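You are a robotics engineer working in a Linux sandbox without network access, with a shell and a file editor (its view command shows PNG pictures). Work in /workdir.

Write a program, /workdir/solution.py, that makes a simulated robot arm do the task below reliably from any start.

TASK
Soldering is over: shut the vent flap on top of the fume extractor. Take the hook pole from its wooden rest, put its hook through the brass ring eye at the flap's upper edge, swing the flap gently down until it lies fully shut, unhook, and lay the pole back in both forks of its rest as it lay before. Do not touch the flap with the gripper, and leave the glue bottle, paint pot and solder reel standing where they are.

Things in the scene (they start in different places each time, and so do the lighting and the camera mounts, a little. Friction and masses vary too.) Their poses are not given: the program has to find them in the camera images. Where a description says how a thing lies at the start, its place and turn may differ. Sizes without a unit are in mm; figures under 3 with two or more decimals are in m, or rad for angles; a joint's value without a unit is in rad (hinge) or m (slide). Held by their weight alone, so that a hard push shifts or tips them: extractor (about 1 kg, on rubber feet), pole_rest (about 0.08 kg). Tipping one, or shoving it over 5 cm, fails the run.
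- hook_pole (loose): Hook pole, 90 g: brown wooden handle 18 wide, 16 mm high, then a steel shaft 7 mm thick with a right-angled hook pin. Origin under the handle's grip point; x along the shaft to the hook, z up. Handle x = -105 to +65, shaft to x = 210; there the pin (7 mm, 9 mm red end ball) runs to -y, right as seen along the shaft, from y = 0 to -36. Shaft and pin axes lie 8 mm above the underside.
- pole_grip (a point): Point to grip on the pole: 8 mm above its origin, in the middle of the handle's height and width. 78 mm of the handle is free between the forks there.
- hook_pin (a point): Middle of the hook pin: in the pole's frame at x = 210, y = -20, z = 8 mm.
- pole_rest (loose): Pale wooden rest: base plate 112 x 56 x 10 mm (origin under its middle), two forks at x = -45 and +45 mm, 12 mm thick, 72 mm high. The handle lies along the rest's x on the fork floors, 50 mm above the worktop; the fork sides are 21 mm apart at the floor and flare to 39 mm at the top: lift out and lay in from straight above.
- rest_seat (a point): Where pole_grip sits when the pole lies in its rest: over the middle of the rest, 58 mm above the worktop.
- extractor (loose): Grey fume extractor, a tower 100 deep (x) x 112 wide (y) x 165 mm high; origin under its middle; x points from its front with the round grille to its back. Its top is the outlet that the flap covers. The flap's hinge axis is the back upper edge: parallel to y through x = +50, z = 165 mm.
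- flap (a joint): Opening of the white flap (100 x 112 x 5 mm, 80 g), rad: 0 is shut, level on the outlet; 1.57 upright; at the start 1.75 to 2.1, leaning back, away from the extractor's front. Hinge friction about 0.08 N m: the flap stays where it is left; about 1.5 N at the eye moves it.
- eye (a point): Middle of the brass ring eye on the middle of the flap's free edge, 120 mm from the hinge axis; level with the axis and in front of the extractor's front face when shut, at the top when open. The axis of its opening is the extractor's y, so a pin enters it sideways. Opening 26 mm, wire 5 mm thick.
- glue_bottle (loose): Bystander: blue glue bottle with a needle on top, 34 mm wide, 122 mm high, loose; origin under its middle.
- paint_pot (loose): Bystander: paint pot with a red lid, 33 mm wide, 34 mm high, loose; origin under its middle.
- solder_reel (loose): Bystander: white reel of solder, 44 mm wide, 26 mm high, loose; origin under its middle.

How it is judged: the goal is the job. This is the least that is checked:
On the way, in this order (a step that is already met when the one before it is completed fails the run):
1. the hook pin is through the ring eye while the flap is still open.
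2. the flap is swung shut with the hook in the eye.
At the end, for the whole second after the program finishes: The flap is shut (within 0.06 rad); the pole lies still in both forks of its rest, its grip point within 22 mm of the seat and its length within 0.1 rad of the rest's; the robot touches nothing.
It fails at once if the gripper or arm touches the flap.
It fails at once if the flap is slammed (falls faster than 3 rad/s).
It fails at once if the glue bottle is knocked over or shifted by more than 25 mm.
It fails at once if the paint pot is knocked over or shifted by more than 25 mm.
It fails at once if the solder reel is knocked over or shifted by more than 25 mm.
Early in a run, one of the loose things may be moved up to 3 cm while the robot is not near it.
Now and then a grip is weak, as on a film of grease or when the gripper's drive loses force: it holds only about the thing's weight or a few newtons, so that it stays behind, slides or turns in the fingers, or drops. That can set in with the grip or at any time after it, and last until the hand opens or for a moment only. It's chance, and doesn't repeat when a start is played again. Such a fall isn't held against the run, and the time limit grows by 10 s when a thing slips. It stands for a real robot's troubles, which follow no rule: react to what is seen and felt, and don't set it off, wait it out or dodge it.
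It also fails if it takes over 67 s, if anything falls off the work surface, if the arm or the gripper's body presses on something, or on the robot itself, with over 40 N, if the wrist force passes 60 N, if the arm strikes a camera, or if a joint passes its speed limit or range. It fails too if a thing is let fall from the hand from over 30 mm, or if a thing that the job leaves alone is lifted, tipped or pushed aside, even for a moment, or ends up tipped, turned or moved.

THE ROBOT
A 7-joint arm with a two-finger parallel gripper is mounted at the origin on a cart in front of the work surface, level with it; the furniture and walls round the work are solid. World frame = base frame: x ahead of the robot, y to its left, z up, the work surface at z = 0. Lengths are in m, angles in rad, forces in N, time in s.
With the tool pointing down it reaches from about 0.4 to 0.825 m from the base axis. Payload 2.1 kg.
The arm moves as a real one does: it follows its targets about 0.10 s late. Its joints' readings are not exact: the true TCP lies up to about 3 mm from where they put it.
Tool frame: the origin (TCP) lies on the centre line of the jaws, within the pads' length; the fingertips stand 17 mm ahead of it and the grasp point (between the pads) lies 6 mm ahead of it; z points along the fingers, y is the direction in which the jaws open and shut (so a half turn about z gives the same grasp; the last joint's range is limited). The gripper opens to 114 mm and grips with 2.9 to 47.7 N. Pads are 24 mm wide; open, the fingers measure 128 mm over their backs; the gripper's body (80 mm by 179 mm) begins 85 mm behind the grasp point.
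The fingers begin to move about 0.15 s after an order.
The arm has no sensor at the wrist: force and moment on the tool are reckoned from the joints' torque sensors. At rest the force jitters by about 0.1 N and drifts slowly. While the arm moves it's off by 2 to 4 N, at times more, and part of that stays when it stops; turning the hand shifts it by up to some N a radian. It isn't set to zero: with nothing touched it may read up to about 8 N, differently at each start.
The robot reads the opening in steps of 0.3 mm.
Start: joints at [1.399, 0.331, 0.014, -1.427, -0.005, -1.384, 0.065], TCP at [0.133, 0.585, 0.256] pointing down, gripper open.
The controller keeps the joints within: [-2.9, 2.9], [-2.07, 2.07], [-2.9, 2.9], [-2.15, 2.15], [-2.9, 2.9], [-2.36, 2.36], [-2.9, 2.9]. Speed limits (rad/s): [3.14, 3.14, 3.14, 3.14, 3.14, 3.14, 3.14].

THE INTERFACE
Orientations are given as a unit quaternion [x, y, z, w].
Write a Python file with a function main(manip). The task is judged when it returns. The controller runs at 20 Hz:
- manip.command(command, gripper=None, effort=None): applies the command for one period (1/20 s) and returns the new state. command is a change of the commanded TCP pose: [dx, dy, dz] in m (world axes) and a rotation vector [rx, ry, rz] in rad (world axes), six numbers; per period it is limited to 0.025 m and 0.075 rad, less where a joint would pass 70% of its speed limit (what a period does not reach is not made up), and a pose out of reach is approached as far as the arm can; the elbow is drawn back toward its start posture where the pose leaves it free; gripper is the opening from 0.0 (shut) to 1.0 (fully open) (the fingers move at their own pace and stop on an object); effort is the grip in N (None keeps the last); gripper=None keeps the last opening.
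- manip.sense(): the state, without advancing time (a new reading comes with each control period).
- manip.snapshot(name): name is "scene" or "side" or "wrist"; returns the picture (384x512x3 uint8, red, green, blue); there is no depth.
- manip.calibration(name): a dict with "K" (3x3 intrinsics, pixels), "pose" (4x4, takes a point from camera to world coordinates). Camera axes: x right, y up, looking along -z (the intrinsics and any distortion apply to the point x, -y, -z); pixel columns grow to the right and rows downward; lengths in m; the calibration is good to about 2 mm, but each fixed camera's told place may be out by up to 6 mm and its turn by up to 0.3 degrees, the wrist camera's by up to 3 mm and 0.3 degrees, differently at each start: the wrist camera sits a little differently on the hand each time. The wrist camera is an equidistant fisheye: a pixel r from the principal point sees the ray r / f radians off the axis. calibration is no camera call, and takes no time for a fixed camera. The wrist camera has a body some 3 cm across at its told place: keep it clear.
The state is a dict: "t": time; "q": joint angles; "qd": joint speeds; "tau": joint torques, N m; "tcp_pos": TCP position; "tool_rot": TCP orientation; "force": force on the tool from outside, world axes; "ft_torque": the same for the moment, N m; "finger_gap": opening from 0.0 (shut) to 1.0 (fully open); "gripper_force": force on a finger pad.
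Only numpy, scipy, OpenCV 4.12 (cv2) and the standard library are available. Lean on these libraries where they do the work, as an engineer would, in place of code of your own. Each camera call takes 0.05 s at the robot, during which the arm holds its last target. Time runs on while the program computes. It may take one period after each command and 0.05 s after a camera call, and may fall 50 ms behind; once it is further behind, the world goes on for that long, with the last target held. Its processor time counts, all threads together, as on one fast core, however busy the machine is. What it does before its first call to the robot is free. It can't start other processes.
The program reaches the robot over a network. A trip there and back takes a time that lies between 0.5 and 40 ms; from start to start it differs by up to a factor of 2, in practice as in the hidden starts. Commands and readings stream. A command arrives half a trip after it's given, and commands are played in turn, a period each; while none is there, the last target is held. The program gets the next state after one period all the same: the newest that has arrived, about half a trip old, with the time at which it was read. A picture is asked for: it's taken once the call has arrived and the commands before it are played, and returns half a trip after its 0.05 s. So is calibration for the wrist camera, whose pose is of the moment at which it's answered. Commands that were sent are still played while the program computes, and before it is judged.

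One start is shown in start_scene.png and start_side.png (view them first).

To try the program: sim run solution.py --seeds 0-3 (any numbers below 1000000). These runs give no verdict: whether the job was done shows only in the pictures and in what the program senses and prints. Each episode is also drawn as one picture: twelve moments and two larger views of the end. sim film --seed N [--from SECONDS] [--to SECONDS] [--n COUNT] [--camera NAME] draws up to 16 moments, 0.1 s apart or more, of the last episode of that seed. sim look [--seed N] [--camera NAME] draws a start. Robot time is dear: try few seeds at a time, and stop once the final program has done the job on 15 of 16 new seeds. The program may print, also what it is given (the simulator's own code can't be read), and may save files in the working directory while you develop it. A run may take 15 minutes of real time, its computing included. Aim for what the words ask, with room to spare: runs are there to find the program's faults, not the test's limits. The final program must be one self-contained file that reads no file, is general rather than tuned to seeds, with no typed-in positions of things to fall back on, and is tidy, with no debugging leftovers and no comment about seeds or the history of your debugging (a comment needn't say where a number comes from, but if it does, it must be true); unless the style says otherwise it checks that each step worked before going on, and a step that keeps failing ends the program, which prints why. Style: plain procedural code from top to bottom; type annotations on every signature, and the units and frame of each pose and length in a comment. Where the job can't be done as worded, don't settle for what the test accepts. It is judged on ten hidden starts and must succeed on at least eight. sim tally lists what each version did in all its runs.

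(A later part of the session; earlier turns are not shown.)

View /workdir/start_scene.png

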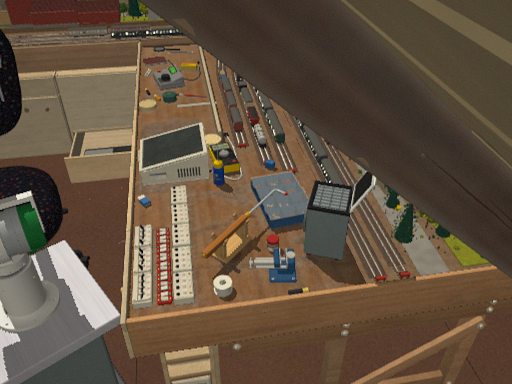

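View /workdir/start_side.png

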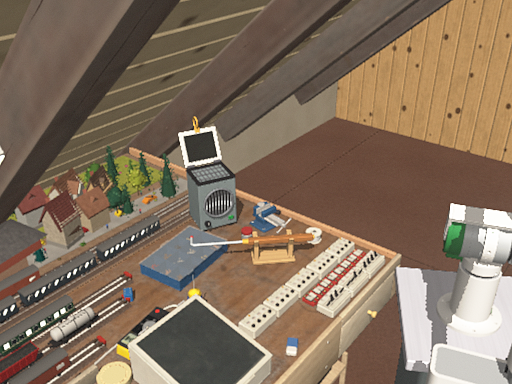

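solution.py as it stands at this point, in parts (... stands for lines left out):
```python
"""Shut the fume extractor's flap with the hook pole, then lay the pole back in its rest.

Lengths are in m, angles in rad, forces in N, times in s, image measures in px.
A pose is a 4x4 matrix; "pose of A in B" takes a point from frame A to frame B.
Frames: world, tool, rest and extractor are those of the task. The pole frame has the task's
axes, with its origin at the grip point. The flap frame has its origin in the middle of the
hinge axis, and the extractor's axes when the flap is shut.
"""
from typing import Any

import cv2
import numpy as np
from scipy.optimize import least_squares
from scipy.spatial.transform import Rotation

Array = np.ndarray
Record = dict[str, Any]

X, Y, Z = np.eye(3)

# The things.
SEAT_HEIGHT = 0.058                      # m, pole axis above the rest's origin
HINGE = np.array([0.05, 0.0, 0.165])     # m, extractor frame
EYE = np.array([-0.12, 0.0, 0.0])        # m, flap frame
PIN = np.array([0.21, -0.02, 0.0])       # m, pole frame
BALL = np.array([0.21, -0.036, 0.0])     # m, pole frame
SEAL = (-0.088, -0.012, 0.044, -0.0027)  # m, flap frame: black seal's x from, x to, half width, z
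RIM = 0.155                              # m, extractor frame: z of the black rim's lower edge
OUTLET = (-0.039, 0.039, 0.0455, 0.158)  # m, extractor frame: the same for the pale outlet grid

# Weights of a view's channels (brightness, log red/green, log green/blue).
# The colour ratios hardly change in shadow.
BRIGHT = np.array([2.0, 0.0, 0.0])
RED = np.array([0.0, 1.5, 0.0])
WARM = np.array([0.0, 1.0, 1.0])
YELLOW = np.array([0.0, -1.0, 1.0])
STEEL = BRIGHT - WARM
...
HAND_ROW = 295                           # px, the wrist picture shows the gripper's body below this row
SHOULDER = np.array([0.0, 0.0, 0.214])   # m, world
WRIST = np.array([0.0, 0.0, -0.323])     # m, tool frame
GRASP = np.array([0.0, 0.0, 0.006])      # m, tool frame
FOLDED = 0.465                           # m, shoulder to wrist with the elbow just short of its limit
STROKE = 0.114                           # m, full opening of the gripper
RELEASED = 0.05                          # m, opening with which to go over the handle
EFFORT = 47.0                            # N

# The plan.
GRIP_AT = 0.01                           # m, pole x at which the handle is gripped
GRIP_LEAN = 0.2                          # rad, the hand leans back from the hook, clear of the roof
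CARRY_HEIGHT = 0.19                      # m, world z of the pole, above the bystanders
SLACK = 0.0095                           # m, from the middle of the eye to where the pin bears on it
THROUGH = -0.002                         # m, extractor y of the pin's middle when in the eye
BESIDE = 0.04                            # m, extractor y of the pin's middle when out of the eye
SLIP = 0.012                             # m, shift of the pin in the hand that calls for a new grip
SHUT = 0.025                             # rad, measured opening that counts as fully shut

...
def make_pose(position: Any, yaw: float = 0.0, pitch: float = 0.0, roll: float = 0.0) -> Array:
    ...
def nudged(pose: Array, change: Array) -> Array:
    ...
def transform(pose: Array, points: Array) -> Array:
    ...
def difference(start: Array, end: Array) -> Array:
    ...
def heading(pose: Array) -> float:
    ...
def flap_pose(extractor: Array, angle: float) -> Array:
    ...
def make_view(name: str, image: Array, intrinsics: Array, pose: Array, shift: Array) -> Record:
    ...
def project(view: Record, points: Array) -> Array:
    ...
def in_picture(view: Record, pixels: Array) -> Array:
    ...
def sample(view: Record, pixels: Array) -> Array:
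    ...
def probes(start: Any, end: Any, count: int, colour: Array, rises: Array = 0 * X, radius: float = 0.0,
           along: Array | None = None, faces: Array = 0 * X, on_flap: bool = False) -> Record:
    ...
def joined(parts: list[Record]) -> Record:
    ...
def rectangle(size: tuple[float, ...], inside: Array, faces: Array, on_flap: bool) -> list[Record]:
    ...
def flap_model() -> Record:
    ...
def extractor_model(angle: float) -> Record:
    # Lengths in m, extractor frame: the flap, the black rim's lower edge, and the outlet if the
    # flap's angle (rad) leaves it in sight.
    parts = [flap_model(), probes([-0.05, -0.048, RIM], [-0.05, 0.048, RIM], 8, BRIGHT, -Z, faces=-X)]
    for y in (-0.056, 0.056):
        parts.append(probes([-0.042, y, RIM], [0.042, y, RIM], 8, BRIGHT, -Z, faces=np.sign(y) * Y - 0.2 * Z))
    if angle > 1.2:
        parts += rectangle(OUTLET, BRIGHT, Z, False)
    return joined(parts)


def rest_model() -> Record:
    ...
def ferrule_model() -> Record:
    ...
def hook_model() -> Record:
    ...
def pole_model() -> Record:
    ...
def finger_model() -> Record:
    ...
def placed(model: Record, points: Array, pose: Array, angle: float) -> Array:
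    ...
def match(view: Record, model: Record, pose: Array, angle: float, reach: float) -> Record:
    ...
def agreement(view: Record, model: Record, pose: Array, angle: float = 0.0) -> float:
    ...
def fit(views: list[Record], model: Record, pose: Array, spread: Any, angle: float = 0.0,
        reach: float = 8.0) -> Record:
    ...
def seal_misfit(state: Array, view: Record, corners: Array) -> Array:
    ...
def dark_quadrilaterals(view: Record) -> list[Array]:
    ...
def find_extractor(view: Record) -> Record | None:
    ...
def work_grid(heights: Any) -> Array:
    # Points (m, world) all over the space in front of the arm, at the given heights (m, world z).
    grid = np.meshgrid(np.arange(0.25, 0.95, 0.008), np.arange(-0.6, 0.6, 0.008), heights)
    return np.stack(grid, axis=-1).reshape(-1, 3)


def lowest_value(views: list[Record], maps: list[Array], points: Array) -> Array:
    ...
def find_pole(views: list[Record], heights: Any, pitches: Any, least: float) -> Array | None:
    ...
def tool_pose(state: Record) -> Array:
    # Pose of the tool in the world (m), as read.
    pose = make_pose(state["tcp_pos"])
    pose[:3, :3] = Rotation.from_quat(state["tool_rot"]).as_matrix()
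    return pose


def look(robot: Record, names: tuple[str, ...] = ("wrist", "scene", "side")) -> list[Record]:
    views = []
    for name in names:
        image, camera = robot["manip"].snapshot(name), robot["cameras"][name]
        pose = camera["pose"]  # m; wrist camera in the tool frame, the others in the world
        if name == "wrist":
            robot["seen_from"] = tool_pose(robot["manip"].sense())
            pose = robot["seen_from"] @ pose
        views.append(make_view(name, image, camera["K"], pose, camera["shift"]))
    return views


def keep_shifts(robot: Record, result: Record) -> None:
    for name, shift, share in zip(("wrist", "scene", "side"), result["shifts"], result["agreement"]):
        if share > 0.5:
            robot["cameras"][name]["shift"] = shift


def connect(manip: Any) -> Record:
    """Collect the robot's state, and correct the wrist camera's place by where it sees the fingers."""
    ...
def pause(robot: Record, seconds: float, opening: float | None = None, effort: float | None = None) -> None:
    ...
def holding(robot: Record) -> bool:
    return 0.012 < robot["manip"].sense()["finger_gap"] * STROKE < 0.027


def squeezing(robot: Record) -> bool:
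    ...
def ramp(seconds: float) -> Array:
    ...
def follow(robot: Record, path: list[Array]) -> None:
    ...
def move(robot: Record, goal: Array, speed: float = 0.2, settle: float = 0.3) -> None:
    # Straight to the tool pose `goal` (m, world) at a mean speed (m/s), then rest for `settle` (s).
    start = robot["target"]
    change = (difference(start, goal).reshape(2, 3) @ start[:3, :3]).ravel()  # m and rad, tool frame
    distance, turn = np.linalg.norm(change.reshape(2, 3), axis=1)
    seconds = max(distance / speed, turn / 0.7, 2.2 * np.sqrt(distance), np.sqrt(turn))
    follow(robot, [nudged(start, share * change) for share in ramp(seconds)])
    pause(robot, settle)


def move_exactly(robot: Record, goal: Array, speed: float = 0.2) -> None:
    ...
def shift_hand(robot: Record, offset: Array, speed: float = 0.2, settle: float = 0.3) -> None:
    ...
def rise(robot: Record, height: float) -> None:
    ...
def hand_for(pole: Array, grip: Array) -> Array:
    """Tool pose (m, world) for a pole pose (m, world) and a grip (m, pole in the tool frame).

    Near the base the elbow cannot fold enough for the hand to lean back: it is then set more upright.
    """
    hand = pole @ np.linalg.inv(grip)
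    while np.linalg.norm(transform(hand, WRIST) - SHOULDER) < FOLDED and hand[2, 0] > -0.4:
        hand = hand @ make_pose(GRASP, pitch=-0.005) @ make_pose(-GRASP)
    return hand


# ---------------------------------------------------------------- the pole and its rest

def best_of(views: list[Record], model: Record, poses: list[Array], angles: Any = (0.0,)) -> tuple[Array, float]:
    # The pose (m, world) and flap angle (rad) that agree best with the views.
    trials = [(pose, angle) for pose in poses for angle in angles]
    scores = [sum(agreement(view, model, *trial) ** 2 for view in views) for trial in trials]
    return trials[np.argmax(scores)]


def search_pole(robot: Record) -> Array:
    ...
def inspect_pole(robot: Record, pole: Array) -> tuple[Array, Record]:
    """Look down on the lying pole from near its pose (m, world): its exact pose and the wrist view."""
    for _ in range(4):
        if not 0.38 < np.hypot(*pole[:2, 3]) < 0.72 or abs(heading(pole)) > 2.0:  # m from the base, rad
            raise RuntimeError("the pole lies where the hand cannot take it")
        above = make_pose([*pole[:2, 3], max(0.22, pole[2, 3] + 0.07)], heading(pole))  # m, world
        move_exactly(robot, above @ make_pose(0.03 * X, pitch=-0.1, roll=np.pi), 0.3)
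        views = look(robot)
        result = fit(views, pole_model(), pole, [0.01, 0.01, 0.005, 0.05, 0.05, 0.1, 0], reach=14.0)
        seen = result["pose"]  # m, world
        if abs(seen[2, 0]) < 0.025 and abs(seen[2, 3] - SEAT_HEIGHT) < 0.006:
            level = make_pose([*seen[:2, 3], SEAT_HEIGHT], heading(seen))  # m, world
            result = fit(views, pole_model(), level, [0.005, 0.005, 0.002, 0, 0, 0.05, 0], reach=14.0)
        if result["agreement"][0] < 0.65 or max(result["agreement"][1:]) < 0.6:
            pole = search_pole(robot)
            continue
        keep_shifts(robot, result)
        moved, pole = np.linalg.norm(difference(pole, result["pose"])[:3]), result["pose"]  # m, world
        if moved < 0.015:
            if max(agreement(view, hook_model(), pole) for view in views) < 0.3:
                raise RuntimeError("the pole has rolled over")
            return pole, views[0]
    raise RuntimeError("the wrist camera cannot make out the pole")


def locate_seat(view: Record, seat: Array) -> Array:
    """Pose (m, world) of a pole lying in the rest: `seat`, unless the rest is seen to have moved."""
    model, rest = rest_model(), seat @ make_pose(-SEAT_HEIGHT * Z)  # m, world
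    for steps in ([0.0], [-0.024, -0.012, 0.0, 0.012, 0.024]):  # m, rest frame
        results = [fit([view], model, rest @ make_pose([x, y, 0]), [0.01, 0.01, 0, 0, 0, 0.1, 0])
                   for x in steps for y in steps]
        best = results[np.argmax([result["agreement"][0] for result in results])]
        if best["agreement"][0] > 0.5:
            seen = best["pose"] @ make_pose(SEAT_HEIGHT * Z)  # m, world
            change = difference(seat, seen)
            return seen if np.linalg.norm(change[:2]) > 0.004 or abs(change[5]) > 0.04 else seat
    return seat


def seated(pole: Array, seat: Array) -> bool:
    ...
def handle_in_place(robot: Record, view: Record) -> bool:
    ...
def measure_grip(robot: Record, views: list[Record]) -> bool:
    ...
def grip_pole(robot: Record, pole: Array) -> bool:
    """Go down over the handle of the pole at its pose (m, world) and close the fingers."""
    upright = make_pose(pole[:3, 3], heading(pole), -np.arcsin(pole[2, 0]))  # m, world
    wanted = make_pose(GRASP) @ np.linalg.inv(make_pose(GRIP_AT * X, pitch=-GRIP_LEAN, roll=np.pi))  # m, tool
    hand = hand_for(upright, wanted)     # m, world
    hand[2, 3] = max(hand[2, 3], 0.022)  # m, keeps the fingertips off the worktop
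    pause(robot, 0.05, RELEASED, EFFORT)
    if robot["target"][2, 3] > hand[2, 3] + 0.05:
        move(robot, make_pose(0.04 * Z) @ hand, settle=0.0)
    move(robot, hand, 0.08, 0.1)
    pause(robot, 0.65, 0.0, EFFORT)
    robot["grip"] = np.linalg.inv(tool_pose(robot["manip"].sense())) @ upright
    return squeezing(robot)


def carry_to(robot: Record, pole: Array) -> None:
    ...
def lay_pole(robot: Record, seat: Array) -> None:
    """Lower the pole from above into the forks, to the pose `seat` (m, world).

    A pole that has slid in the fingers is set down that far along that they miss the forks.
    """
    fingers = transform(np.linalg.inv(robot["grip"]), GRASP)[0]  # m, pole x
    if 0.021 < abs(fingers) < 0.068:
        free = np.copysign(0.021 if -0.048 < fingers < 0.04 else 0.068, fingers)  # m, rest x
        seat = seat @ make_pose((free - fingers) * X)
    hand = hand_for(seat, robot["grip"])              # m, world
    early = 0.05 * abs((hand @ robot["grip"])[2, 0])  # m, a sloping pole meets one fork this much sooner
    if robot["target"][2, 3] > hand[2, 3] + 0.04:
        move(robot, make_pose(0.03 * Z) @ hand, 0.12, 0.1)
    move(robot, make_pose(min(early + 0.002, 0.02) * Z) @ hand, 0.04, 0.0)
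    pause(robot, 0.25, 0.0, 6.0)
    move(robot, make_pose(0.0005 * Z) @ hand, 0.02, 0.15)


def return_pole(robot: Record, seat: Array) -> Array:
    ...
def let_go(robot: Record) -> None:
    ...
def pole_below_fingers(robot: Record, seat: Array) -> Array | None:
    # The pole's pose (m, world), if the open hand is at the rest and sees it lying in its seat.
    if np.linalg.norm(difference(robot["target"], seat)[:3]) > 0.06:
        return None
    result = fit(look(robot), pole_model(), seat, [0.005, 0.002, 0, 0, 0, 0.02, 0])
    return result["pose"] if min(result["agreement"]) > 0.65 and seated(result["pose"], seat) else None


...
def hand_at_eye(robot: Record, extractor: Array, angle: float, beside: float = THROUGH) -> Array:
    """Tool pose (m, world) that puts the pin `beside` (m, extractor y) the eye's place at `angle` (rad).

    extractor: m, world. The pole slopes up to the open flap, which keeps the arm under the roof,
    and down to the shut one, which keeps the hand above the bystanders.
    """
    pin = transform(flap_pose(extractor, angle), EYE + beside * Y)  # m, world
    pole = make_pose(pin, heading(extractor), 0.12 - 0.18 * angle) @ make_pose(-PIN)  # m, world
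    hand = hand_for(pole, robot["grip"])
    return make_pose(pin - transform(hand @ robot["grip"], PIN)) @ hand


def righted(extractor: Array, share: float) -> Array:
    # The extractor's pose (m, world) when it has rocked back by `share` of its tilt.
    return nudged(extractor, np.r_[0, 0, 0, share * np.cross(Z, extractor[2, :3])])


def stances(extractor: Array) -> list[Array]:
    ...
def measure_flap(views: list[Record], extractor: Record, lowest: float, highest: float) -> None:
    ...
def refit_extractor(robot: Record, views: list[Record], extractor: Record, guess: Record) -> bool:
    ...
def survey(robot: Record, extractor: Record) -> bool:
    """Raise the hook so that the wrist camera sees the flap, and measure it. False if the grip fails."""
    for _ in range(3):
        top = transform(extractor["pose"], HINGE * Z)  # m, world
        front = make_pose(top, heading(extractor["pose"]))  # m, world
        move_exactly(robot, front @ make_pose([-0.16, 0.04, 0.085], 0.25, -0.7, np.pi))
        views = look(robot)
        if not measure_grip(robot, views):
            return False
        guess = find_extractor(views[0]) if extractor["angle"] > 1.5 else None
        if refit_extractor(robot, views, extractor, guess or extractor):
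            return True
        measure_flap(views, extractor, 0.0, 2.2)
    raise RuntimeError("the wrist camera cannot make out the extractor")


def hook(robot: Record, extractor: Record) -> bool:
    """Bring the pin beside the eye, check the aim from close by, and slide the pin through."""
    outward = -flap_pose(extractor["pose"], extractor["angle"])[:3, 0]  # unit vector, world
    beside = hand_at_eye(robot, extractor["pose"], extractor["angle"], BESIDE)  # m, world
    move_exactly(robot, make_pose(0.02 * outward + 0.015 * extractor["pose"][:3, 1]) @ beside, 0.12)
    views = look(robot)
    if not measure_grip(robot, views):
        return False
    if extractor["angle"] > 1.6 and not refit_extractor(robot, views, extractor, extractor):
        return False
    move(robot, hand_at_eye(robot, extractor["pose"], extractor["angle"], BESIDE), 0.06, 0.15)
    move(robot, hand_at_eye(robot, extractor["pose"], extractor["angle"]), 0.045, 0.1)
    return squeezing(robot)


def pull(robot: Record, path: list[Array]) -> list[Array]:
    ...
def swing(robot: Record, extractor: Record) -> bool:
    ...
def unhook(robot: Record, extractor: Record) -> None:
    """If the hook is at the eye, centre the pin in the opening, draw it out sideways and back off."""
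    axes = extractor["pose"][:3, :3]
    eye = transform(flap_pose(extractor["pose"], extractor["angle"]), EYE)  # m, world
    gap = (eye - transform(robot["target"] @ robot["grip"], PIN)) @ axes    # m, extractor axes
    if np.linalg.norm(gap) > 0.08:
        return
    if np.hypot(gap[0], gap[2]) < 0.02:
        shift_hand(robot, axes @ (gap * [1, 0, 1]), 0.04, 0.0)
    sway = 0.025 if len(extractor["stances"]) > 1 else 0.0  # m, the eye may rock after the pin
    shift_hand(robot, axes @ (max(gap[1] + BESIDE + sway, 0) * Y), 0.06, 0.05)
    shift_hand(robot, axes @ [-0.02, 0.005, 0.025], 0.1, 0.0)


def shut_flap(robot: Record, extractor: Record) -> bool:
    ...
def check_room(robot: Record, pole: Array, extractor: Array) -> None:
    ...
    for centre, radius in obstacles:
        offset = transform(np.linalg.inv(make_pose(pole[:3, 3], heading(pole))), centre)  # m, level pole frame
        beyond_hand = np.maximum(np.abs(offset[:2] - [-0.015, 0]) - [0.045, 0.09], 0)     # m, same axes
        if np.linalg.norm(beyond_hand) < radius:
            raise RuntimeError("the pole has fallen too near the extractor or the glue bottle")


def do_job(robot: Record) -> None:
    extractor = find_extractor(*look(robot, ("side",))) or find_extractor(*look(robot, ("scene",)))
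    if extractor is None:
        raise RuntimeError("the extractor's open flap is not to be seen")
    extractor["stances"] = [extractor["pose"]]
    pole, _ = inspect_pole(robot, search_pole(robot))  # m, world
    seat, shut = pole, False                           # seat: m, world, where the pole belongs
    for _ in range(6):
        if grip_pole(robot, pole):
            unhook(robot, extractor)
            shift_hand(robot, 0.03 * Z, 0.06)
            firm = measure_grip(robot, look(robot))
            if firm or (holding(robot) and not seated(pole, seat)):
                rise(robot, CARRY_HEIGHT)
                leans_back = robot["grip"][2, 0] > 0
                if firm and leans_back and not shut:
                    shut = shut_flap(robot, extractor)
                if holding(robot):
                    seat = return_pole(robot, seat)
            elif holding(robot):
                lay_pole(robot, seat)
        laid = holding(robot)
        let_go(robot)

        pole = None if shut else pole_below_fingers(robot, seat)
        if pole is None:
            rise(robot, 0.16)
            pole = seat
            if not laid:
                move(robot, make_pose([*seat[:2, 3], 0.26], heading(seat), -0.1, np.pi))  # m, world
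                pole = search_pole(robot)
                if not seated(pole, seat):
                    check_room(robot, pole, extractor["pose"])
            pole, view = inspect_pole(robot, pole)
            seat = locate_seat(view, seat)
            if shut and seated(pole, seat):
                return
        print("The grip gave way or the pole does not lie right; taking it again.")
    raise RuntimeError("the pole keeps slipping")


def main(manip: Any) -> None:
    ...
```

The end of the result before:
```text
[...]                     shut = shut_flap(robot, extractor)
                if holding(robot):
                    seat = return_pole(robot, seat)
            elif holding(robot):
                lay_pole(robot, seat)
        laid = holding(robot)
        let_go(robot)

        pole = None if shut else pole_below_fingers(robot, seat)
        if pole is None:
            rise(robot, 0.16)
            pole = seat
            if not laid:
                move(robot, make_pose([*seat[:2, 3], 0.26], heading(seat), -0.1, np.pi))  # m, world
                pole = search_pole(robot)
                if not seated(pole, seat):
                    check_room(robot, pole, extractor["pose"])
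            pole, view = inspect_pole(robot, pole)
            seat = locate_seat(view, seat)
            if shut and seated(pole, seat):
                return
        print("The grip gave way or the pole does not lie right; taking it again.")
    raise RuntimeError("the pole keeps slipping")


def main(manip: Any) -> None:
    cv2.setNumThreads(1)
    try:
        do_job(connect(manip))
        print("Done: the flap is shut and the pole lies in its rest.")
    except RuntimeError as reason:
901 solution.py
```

```bash
cd /workdir; python3 - <<'E'
import re
s=open('solution.py').read()
def rp(a,b):
    global s
    assert a in s,a
    s=s.replace(a,b)
def cm(a,c): rp(a+"\n",a+"  # "+c+"\n")
rim="RIM = 0.155                              # m, extractor frame: z of the black rim's lower edge\n"
rp(rim,"");rp("pale outlet grid\n","pale outlet grid\n"+rim)
rp("import numpy as np\n","import numpy as np\nfrom numpy.typing import ArrayLike\n")
for n in ("position","start","end","spread","heights","pitches","angles"): rp(n+": Any",n+": ArrayLike")
rp('''        move(robot, make_pose(0.04 * Z) @ hand, settle=0.0)
''','''        move(robot, make_pose(0.04 * Z) @ hand, settle=0.2)
        again = fit(look(robot, ("wrist",)), pole_model(), pole, [0.005, 0.005, 0, 0, 0, 0.03, 0])
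        if again["agreement"][0] < 0.6 or np.linalg.norm(difference(pole, again["pose"])[:3]) > 0.004:  # m
            return False
''')
rp('''"""Go down over the handle of the pole at its pose (m, world) and close the fingers."""''','''"""Grip the pole at its pose (m, world). False if it has been moved or the grip does not take."""''')
rp('''for steps in ([0.0], [-0.024, -0.012, 0.0, 0.012, 0.024]):  # m, rest frame''','''for steps, least in (([0.0], 0.6), ([-0.024, -0.012, 0.0, 0.012, 0.024], 0.5)):  # steps: m, rest frame''')
rp('''if best["agreement"][0] > 0.5:''','''if best["agreement"][0] > least:''')
rp("rocked back by","rocked upright by")
cm('''    return 0.012 < robot["manip"].sense()["finger_gap"] * STROKE < 0.027''',"m, about the handle's width")
cm('''    start = robot["target"]''',"m, world")
cm('''    hand = hand_for(pole, robot["grip"])''',"m, world")
cm('''    hand = pole @ np.linalg.inv(grip)''',"m, world")
cm('''            rise(robot, 0.16)''',"m, world z")
cm('''> hand[2, 3] + 0.05:''',"m, world z");cm('''> hand[2, 3] + 0.04:''',"m, world z")
cm('''seat)[:3]) > 0.06:''',"m");cm("        if moved < 0.015:","m");cm("np.linalg.norm(gap) > 0.08:","m");cm("gap[2]) < 0.02:","m")
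cm("SEAT_HEIGHT) < 0.006:","rad, m")
cm("[-0.02, 0.005, 0.025], 0.1, 0.0)","m, extractor axes")
cm("0.25, -0.7, np.pi))","m and rad, frame of `front`")
cm("pitch=-0.1, roll=np.pi), 0.3)","m, world")
cm("@ beside, 0.12)","m, world")
cm("make_pose(0.03 * Z) @ hand, 0.12, 0.1)","m, world");cm("* Z) @ hand, 0.04, 0.0)","m, world");cm("* Z) @ hand, 0.02, 0.15)","m, world");cm("* Z) @ hand, settle=0.2)","m, world")
cm("    pause(robot, 0.25, 0.0, 6.0)","a light grip (N) lets the forks level the pole")
cm("shift_hand(robot, 0.03 * Z, 0.06)","m, world: just clear of the forks")
cm("    if angle > 1.2:","rad")
rp('''("wrist", "scene", "side")) -> list[Record]:
''','''("wrist", "scene", "side")) -> list[Record]:
    # Take a view with each named camera.
''')
rp('''def keep_shifts(robot: Record, result: Record) -> None:
''','''def keep_shifts(robot: Record, result: Record) -> None:
    # Adopt a fit's calibration shifts (px) for the cameras that saw the thing well.
''')
rp('''def probes(start: ArrayLike, end: ArrayLike, count: int, colour: Array, rises: Array = 0 * X, radius: float = 0.0,
           along''','''def probes(start: ArrayLike, end: ArrayLike, count: int, colour: Array, rises: Array = 0 * X,
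           radius: float = 0.0, along''')
rp('''poses: list[Array], angles: ArrayLike''','''poses: list[Array],
            angles: ArrayLike''')
rp('''def do_job(robot: Record) -> None:
''','''def do_job(robot: Record) -> None:
    """Take the pole, shut the flap and lay the pole back, gripping it afresh whenever it has slipped."""
''')
rp("hinge axis, and the extractor's axes when the flap is shut.\n","hinge axis, and the extractor's axes when the flap is shut.\n\nThe fixed cameras find the things; models of their edges are then fitted to all three views.\n")
open('solution.py','w').write(s)
E
awk 'length>120' solution.py; sim run solution.py --seeds 100-107
```

```text
seed 100: ran (36.18 s, 1.17 s of it while the program computed)
  peaks (forces smoothed over 0.04 s; joint_speed as a share of its limit): {'wrist_N': 2.72, 'joint_speed': 0.59}
  printed:
    Done: the flap is shut and the pole lies in its rest.
seed 101: ran (36.56 s, 1.2 s of it while the program computed)
  peaks (forces smoothed over 0.04 s; joint_speed as a share of its limit): {'wrist_N': 1.96, 'joint_speed': 0.49}
  printed:
    Done: the flap is shut and the pole lies in its rest.
seed 102: ran (33.33 s, 0.71 s of it while the program computed)
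  peaks (forces smoothed over 0.04 s; joint_speed as a share of its limit): {'wrist_N': 2.75, 'joint_speed': 0.6}
  printed:
    Done: the flap is shut and the pole lies in its rest.
seed 103: ran (33.93 s, 0.73 s of it while the program computed)
  peaks (forces smoothed over 0.04 s; joint_speed as a share of its limit): {'wrist_N': 2.31, 'joint_speed': 0.68}
  printed:
    Done: the flap is shut and the pole lies in its rest.
seed 104: ran (33.49 s, 0.69 s of it while the program computed)
  peaks (forces smoothed over 0.04 s; joint_speed as a share of its limit): {'wrist_N': 2.32, 'joint_speed': 0.54}
  printed:
    Done: the flap is shut and the pole lies in its rest.
seed 105: ran (34.82 s, 0.69 s of it while the program computed)
  peaks (forces smoothed over 0.04 s; joint_speed as a share of its limit): {'wrist_N': 1.65, 'joint_speed': 0.64}
  printed:
    Done: the flap is shut and the pole lies in its rest.
seed 106: ran (36.81 s, 1.19 s of it while the program computed)
  peaks (forces smoothed over 0.04 s; joint_speed as a share of its limit): {'wrist_N': 1.87, 'joint_speed': 0.53}
  printed:
    Done: the flap is shut and the pole lies in its rest.
seed 107: ran (61.43 s, 1.3 s of it while the program computed)
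  peaks (forces smoothed over 0.04 s; joint_speed as a share of its limit): {'wrist_N': 5.8, 'joint_speed': 0.5}
  printed:
    The hook lost the eye or the grip gave way; backing out.
    The grip gave way or the pole does not lie right; taking it again.
    The grip gave way or the pole does not lie right; taking it again.
    Done: the flap is shut and the pole lies in its rest.
seed 100 drawn, picture: /workdir/pics/film_41_100.png
seed 101 drawn, picture: /workdir/pics/film_41_101.png
seed 102 drawn, picture: /workdir/pics/film_41_102.png
seed 103 drawn, picture: /workdir/pics/film_41_103.png
seed 104 drawn, picture: /workdir/pics/film_41_104.png
seed 105 drawn, picture: /workdir/pics/film_41_105.png
seed 106 drawn, picture: /workdir/pics/film_41_106.png
seed 107 drawn, picture: /workdir/pics/film_41_107.png
8 run
```

```bash
cd /workdir; sim film --seed 107 --from 13 --to 43 --n 16 --camera wrist; cat > ends.py <<'E'
import cv2,numpy as np,glob,sys
I=[cv2.resize(cv2.imread(sorted(glob.glob(f'pics/film_*_{s}.png'))[-1])[675:],(1000,375),interpolation=cv2.INTER_AREA) for s in range(int(sys.argv[1]),int(sys.argv[1])+8)]
cv2.imwrite('d/m.png',np.vstack([np.hstack(I[i:i+2]) for i in range(0,8,2)]))
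E
python3 ends.py 100; cp $(ls -t pics/part_*107.png|head -1) d/m2.png
```

View /workdir/d/m.png

View /workdir/d/m2.png

```text
picture: /workdir/pics/part_4_107.png
```

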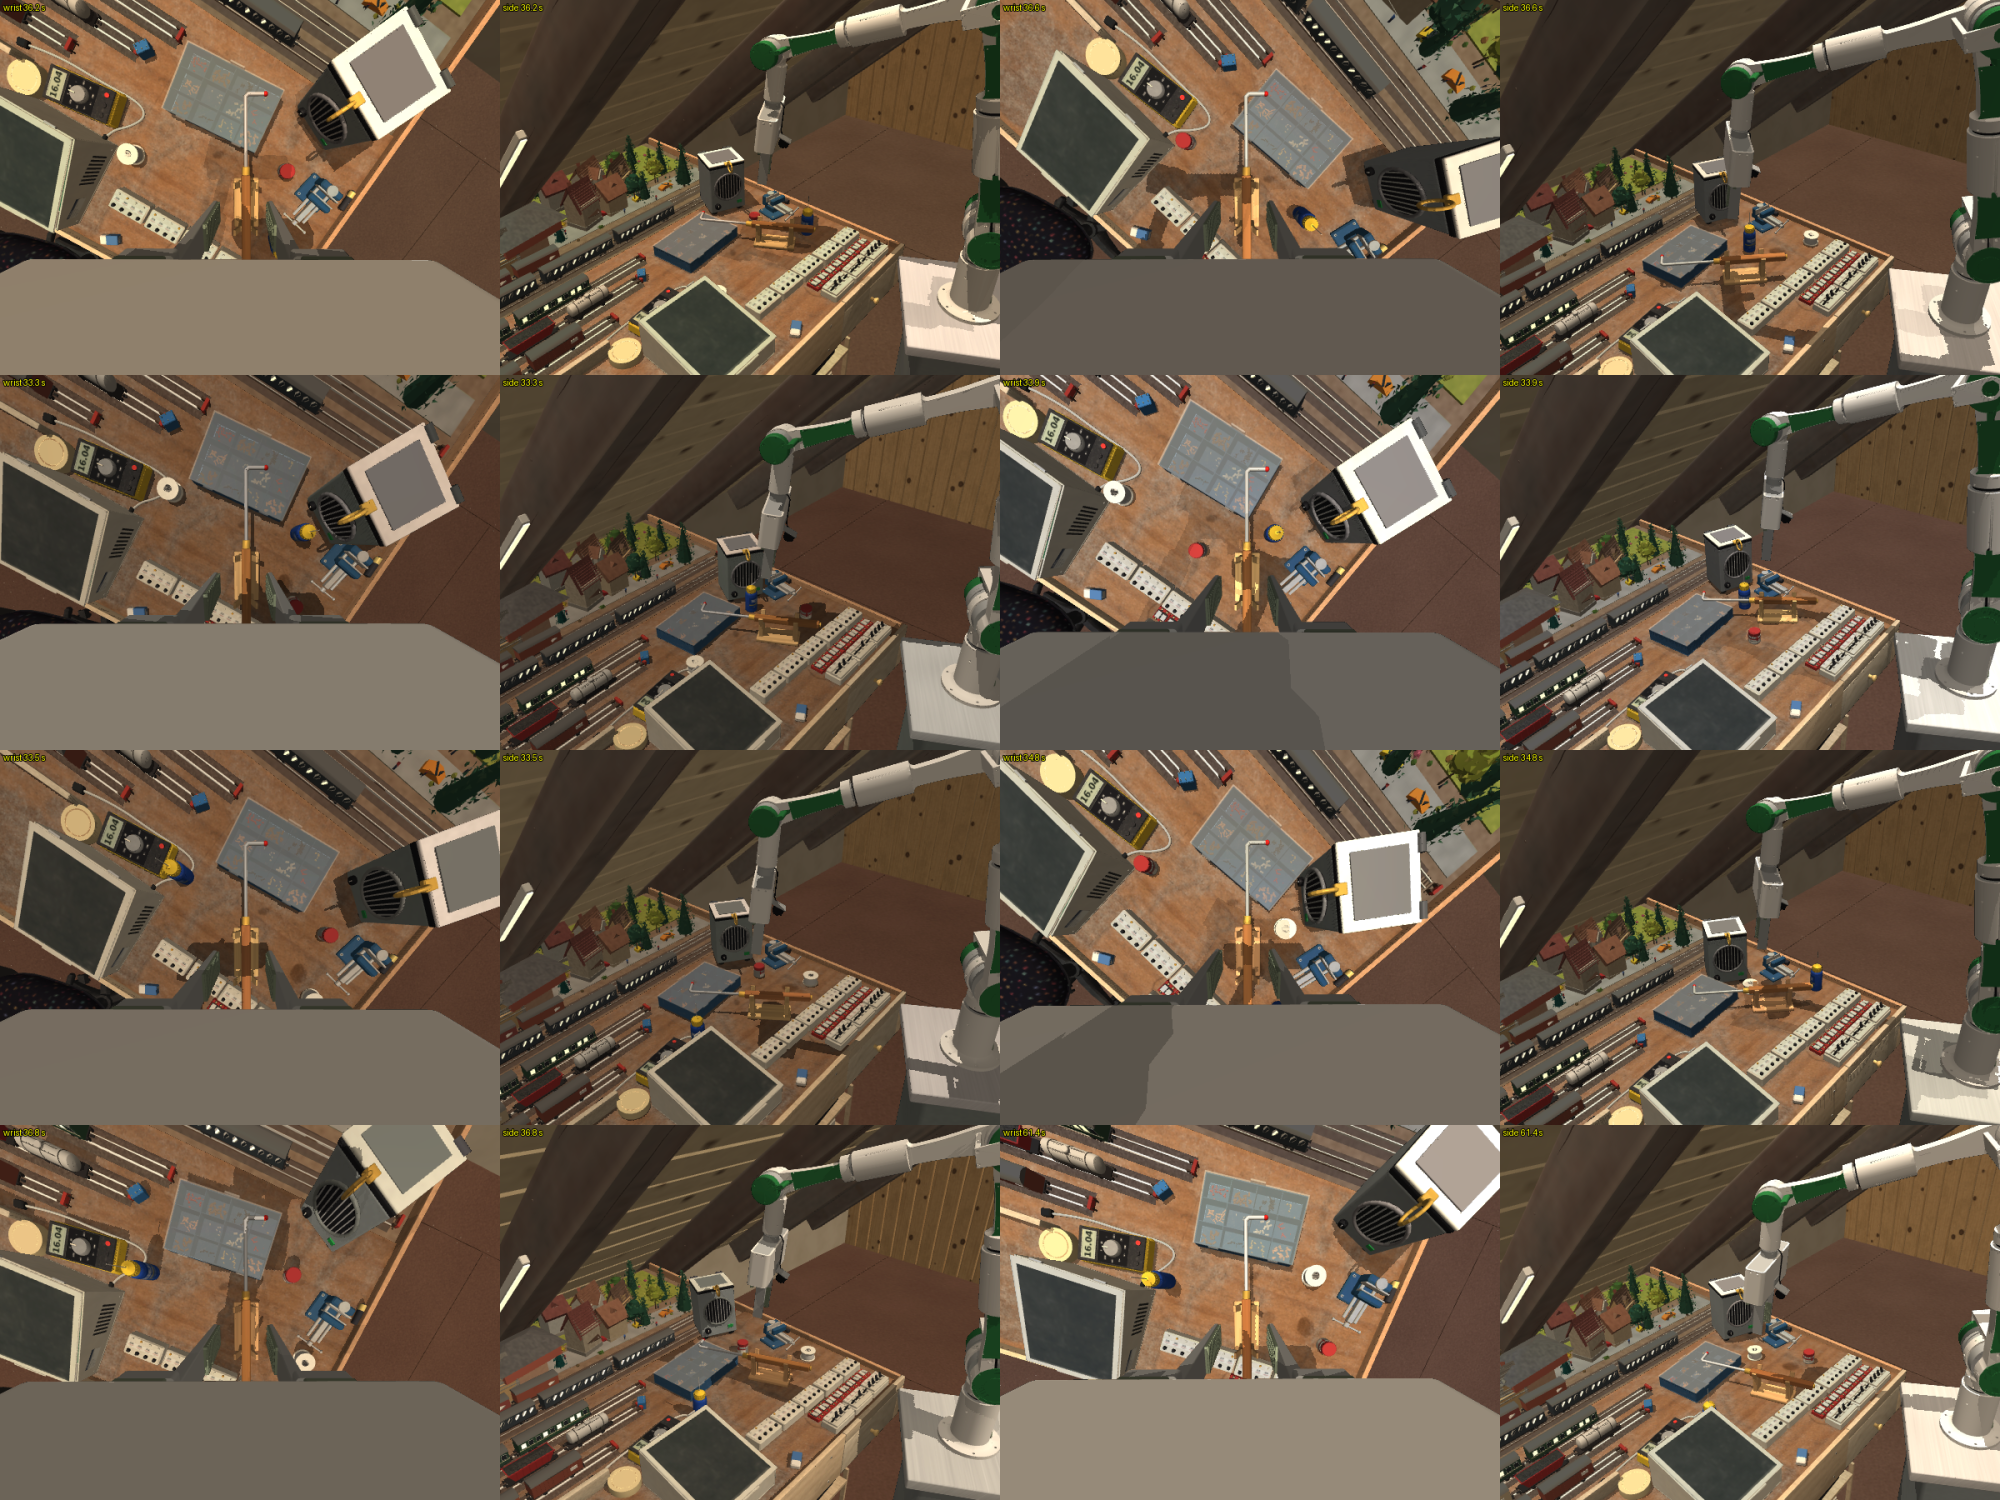

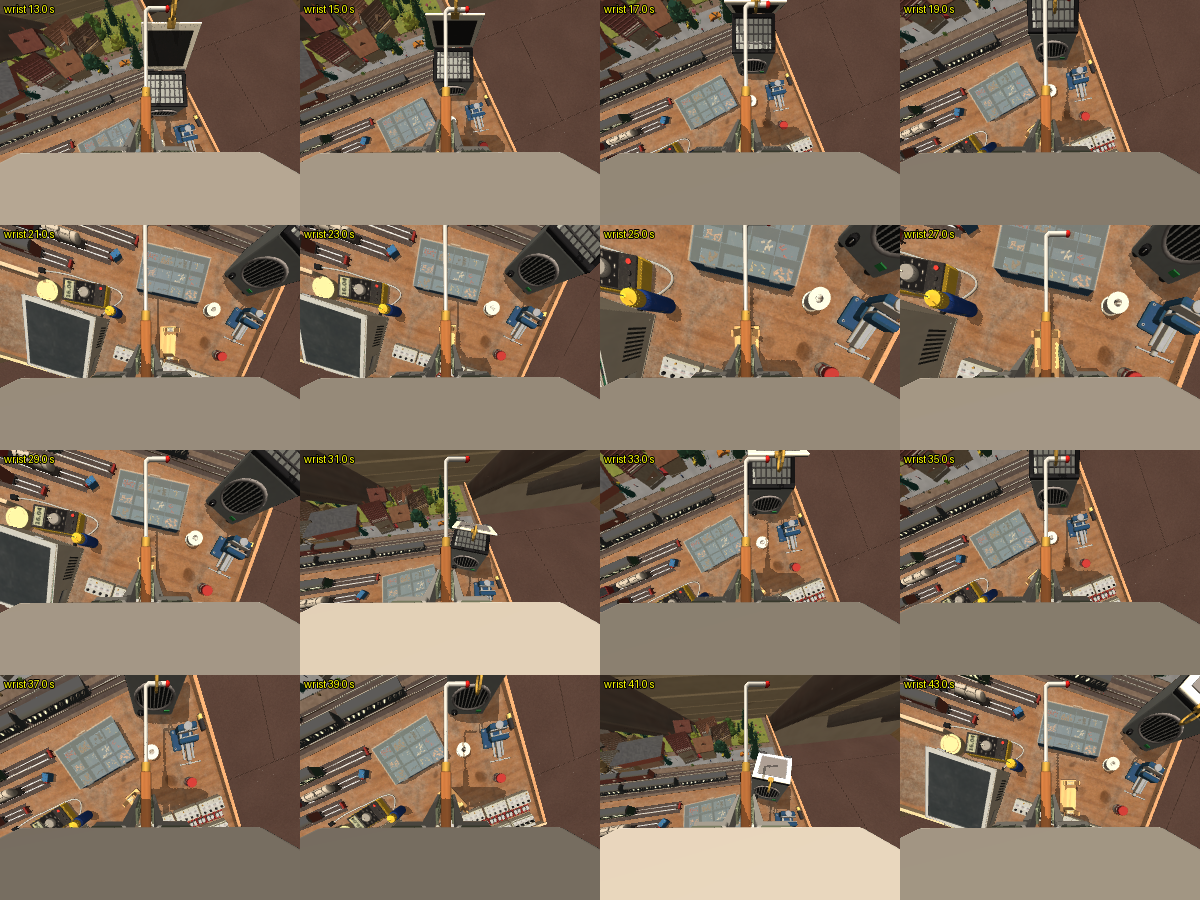

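```bash
cd /workdir; sim film --seed 107 --from 43 --to 58 --n 16 --camera wrist; cp $(ls -t pics/part_*107.png|head -1) d/m2.png; for t in 4 49 60; do sim film --seed 107 --from $t --to $t.3 --n 4 --camera wrist; done; python3 -c "
import cv2,numpy as np
I=[cv2.imread(f'pics/part_{i}_107.png') for i in (6,7,8)];h,w=I[0].shape[:2];print(h,w)
cv2.imwrite('d/m.png',np.hstack([cv2.resize(a[80:330,240:360],None,fx=4,fy=4,interpolation=2) for a in I]))"
```

View /workdir/d/m2.png

View /workdir/d/m.png

```text
picture: /workdir/pics/part_5_107.png
picture: /workdir/pics/part_6_107.png
picture: /workdir/pics/part_7_107.png
picture: /workdir/pics/part_8_107.png
900 1200
```

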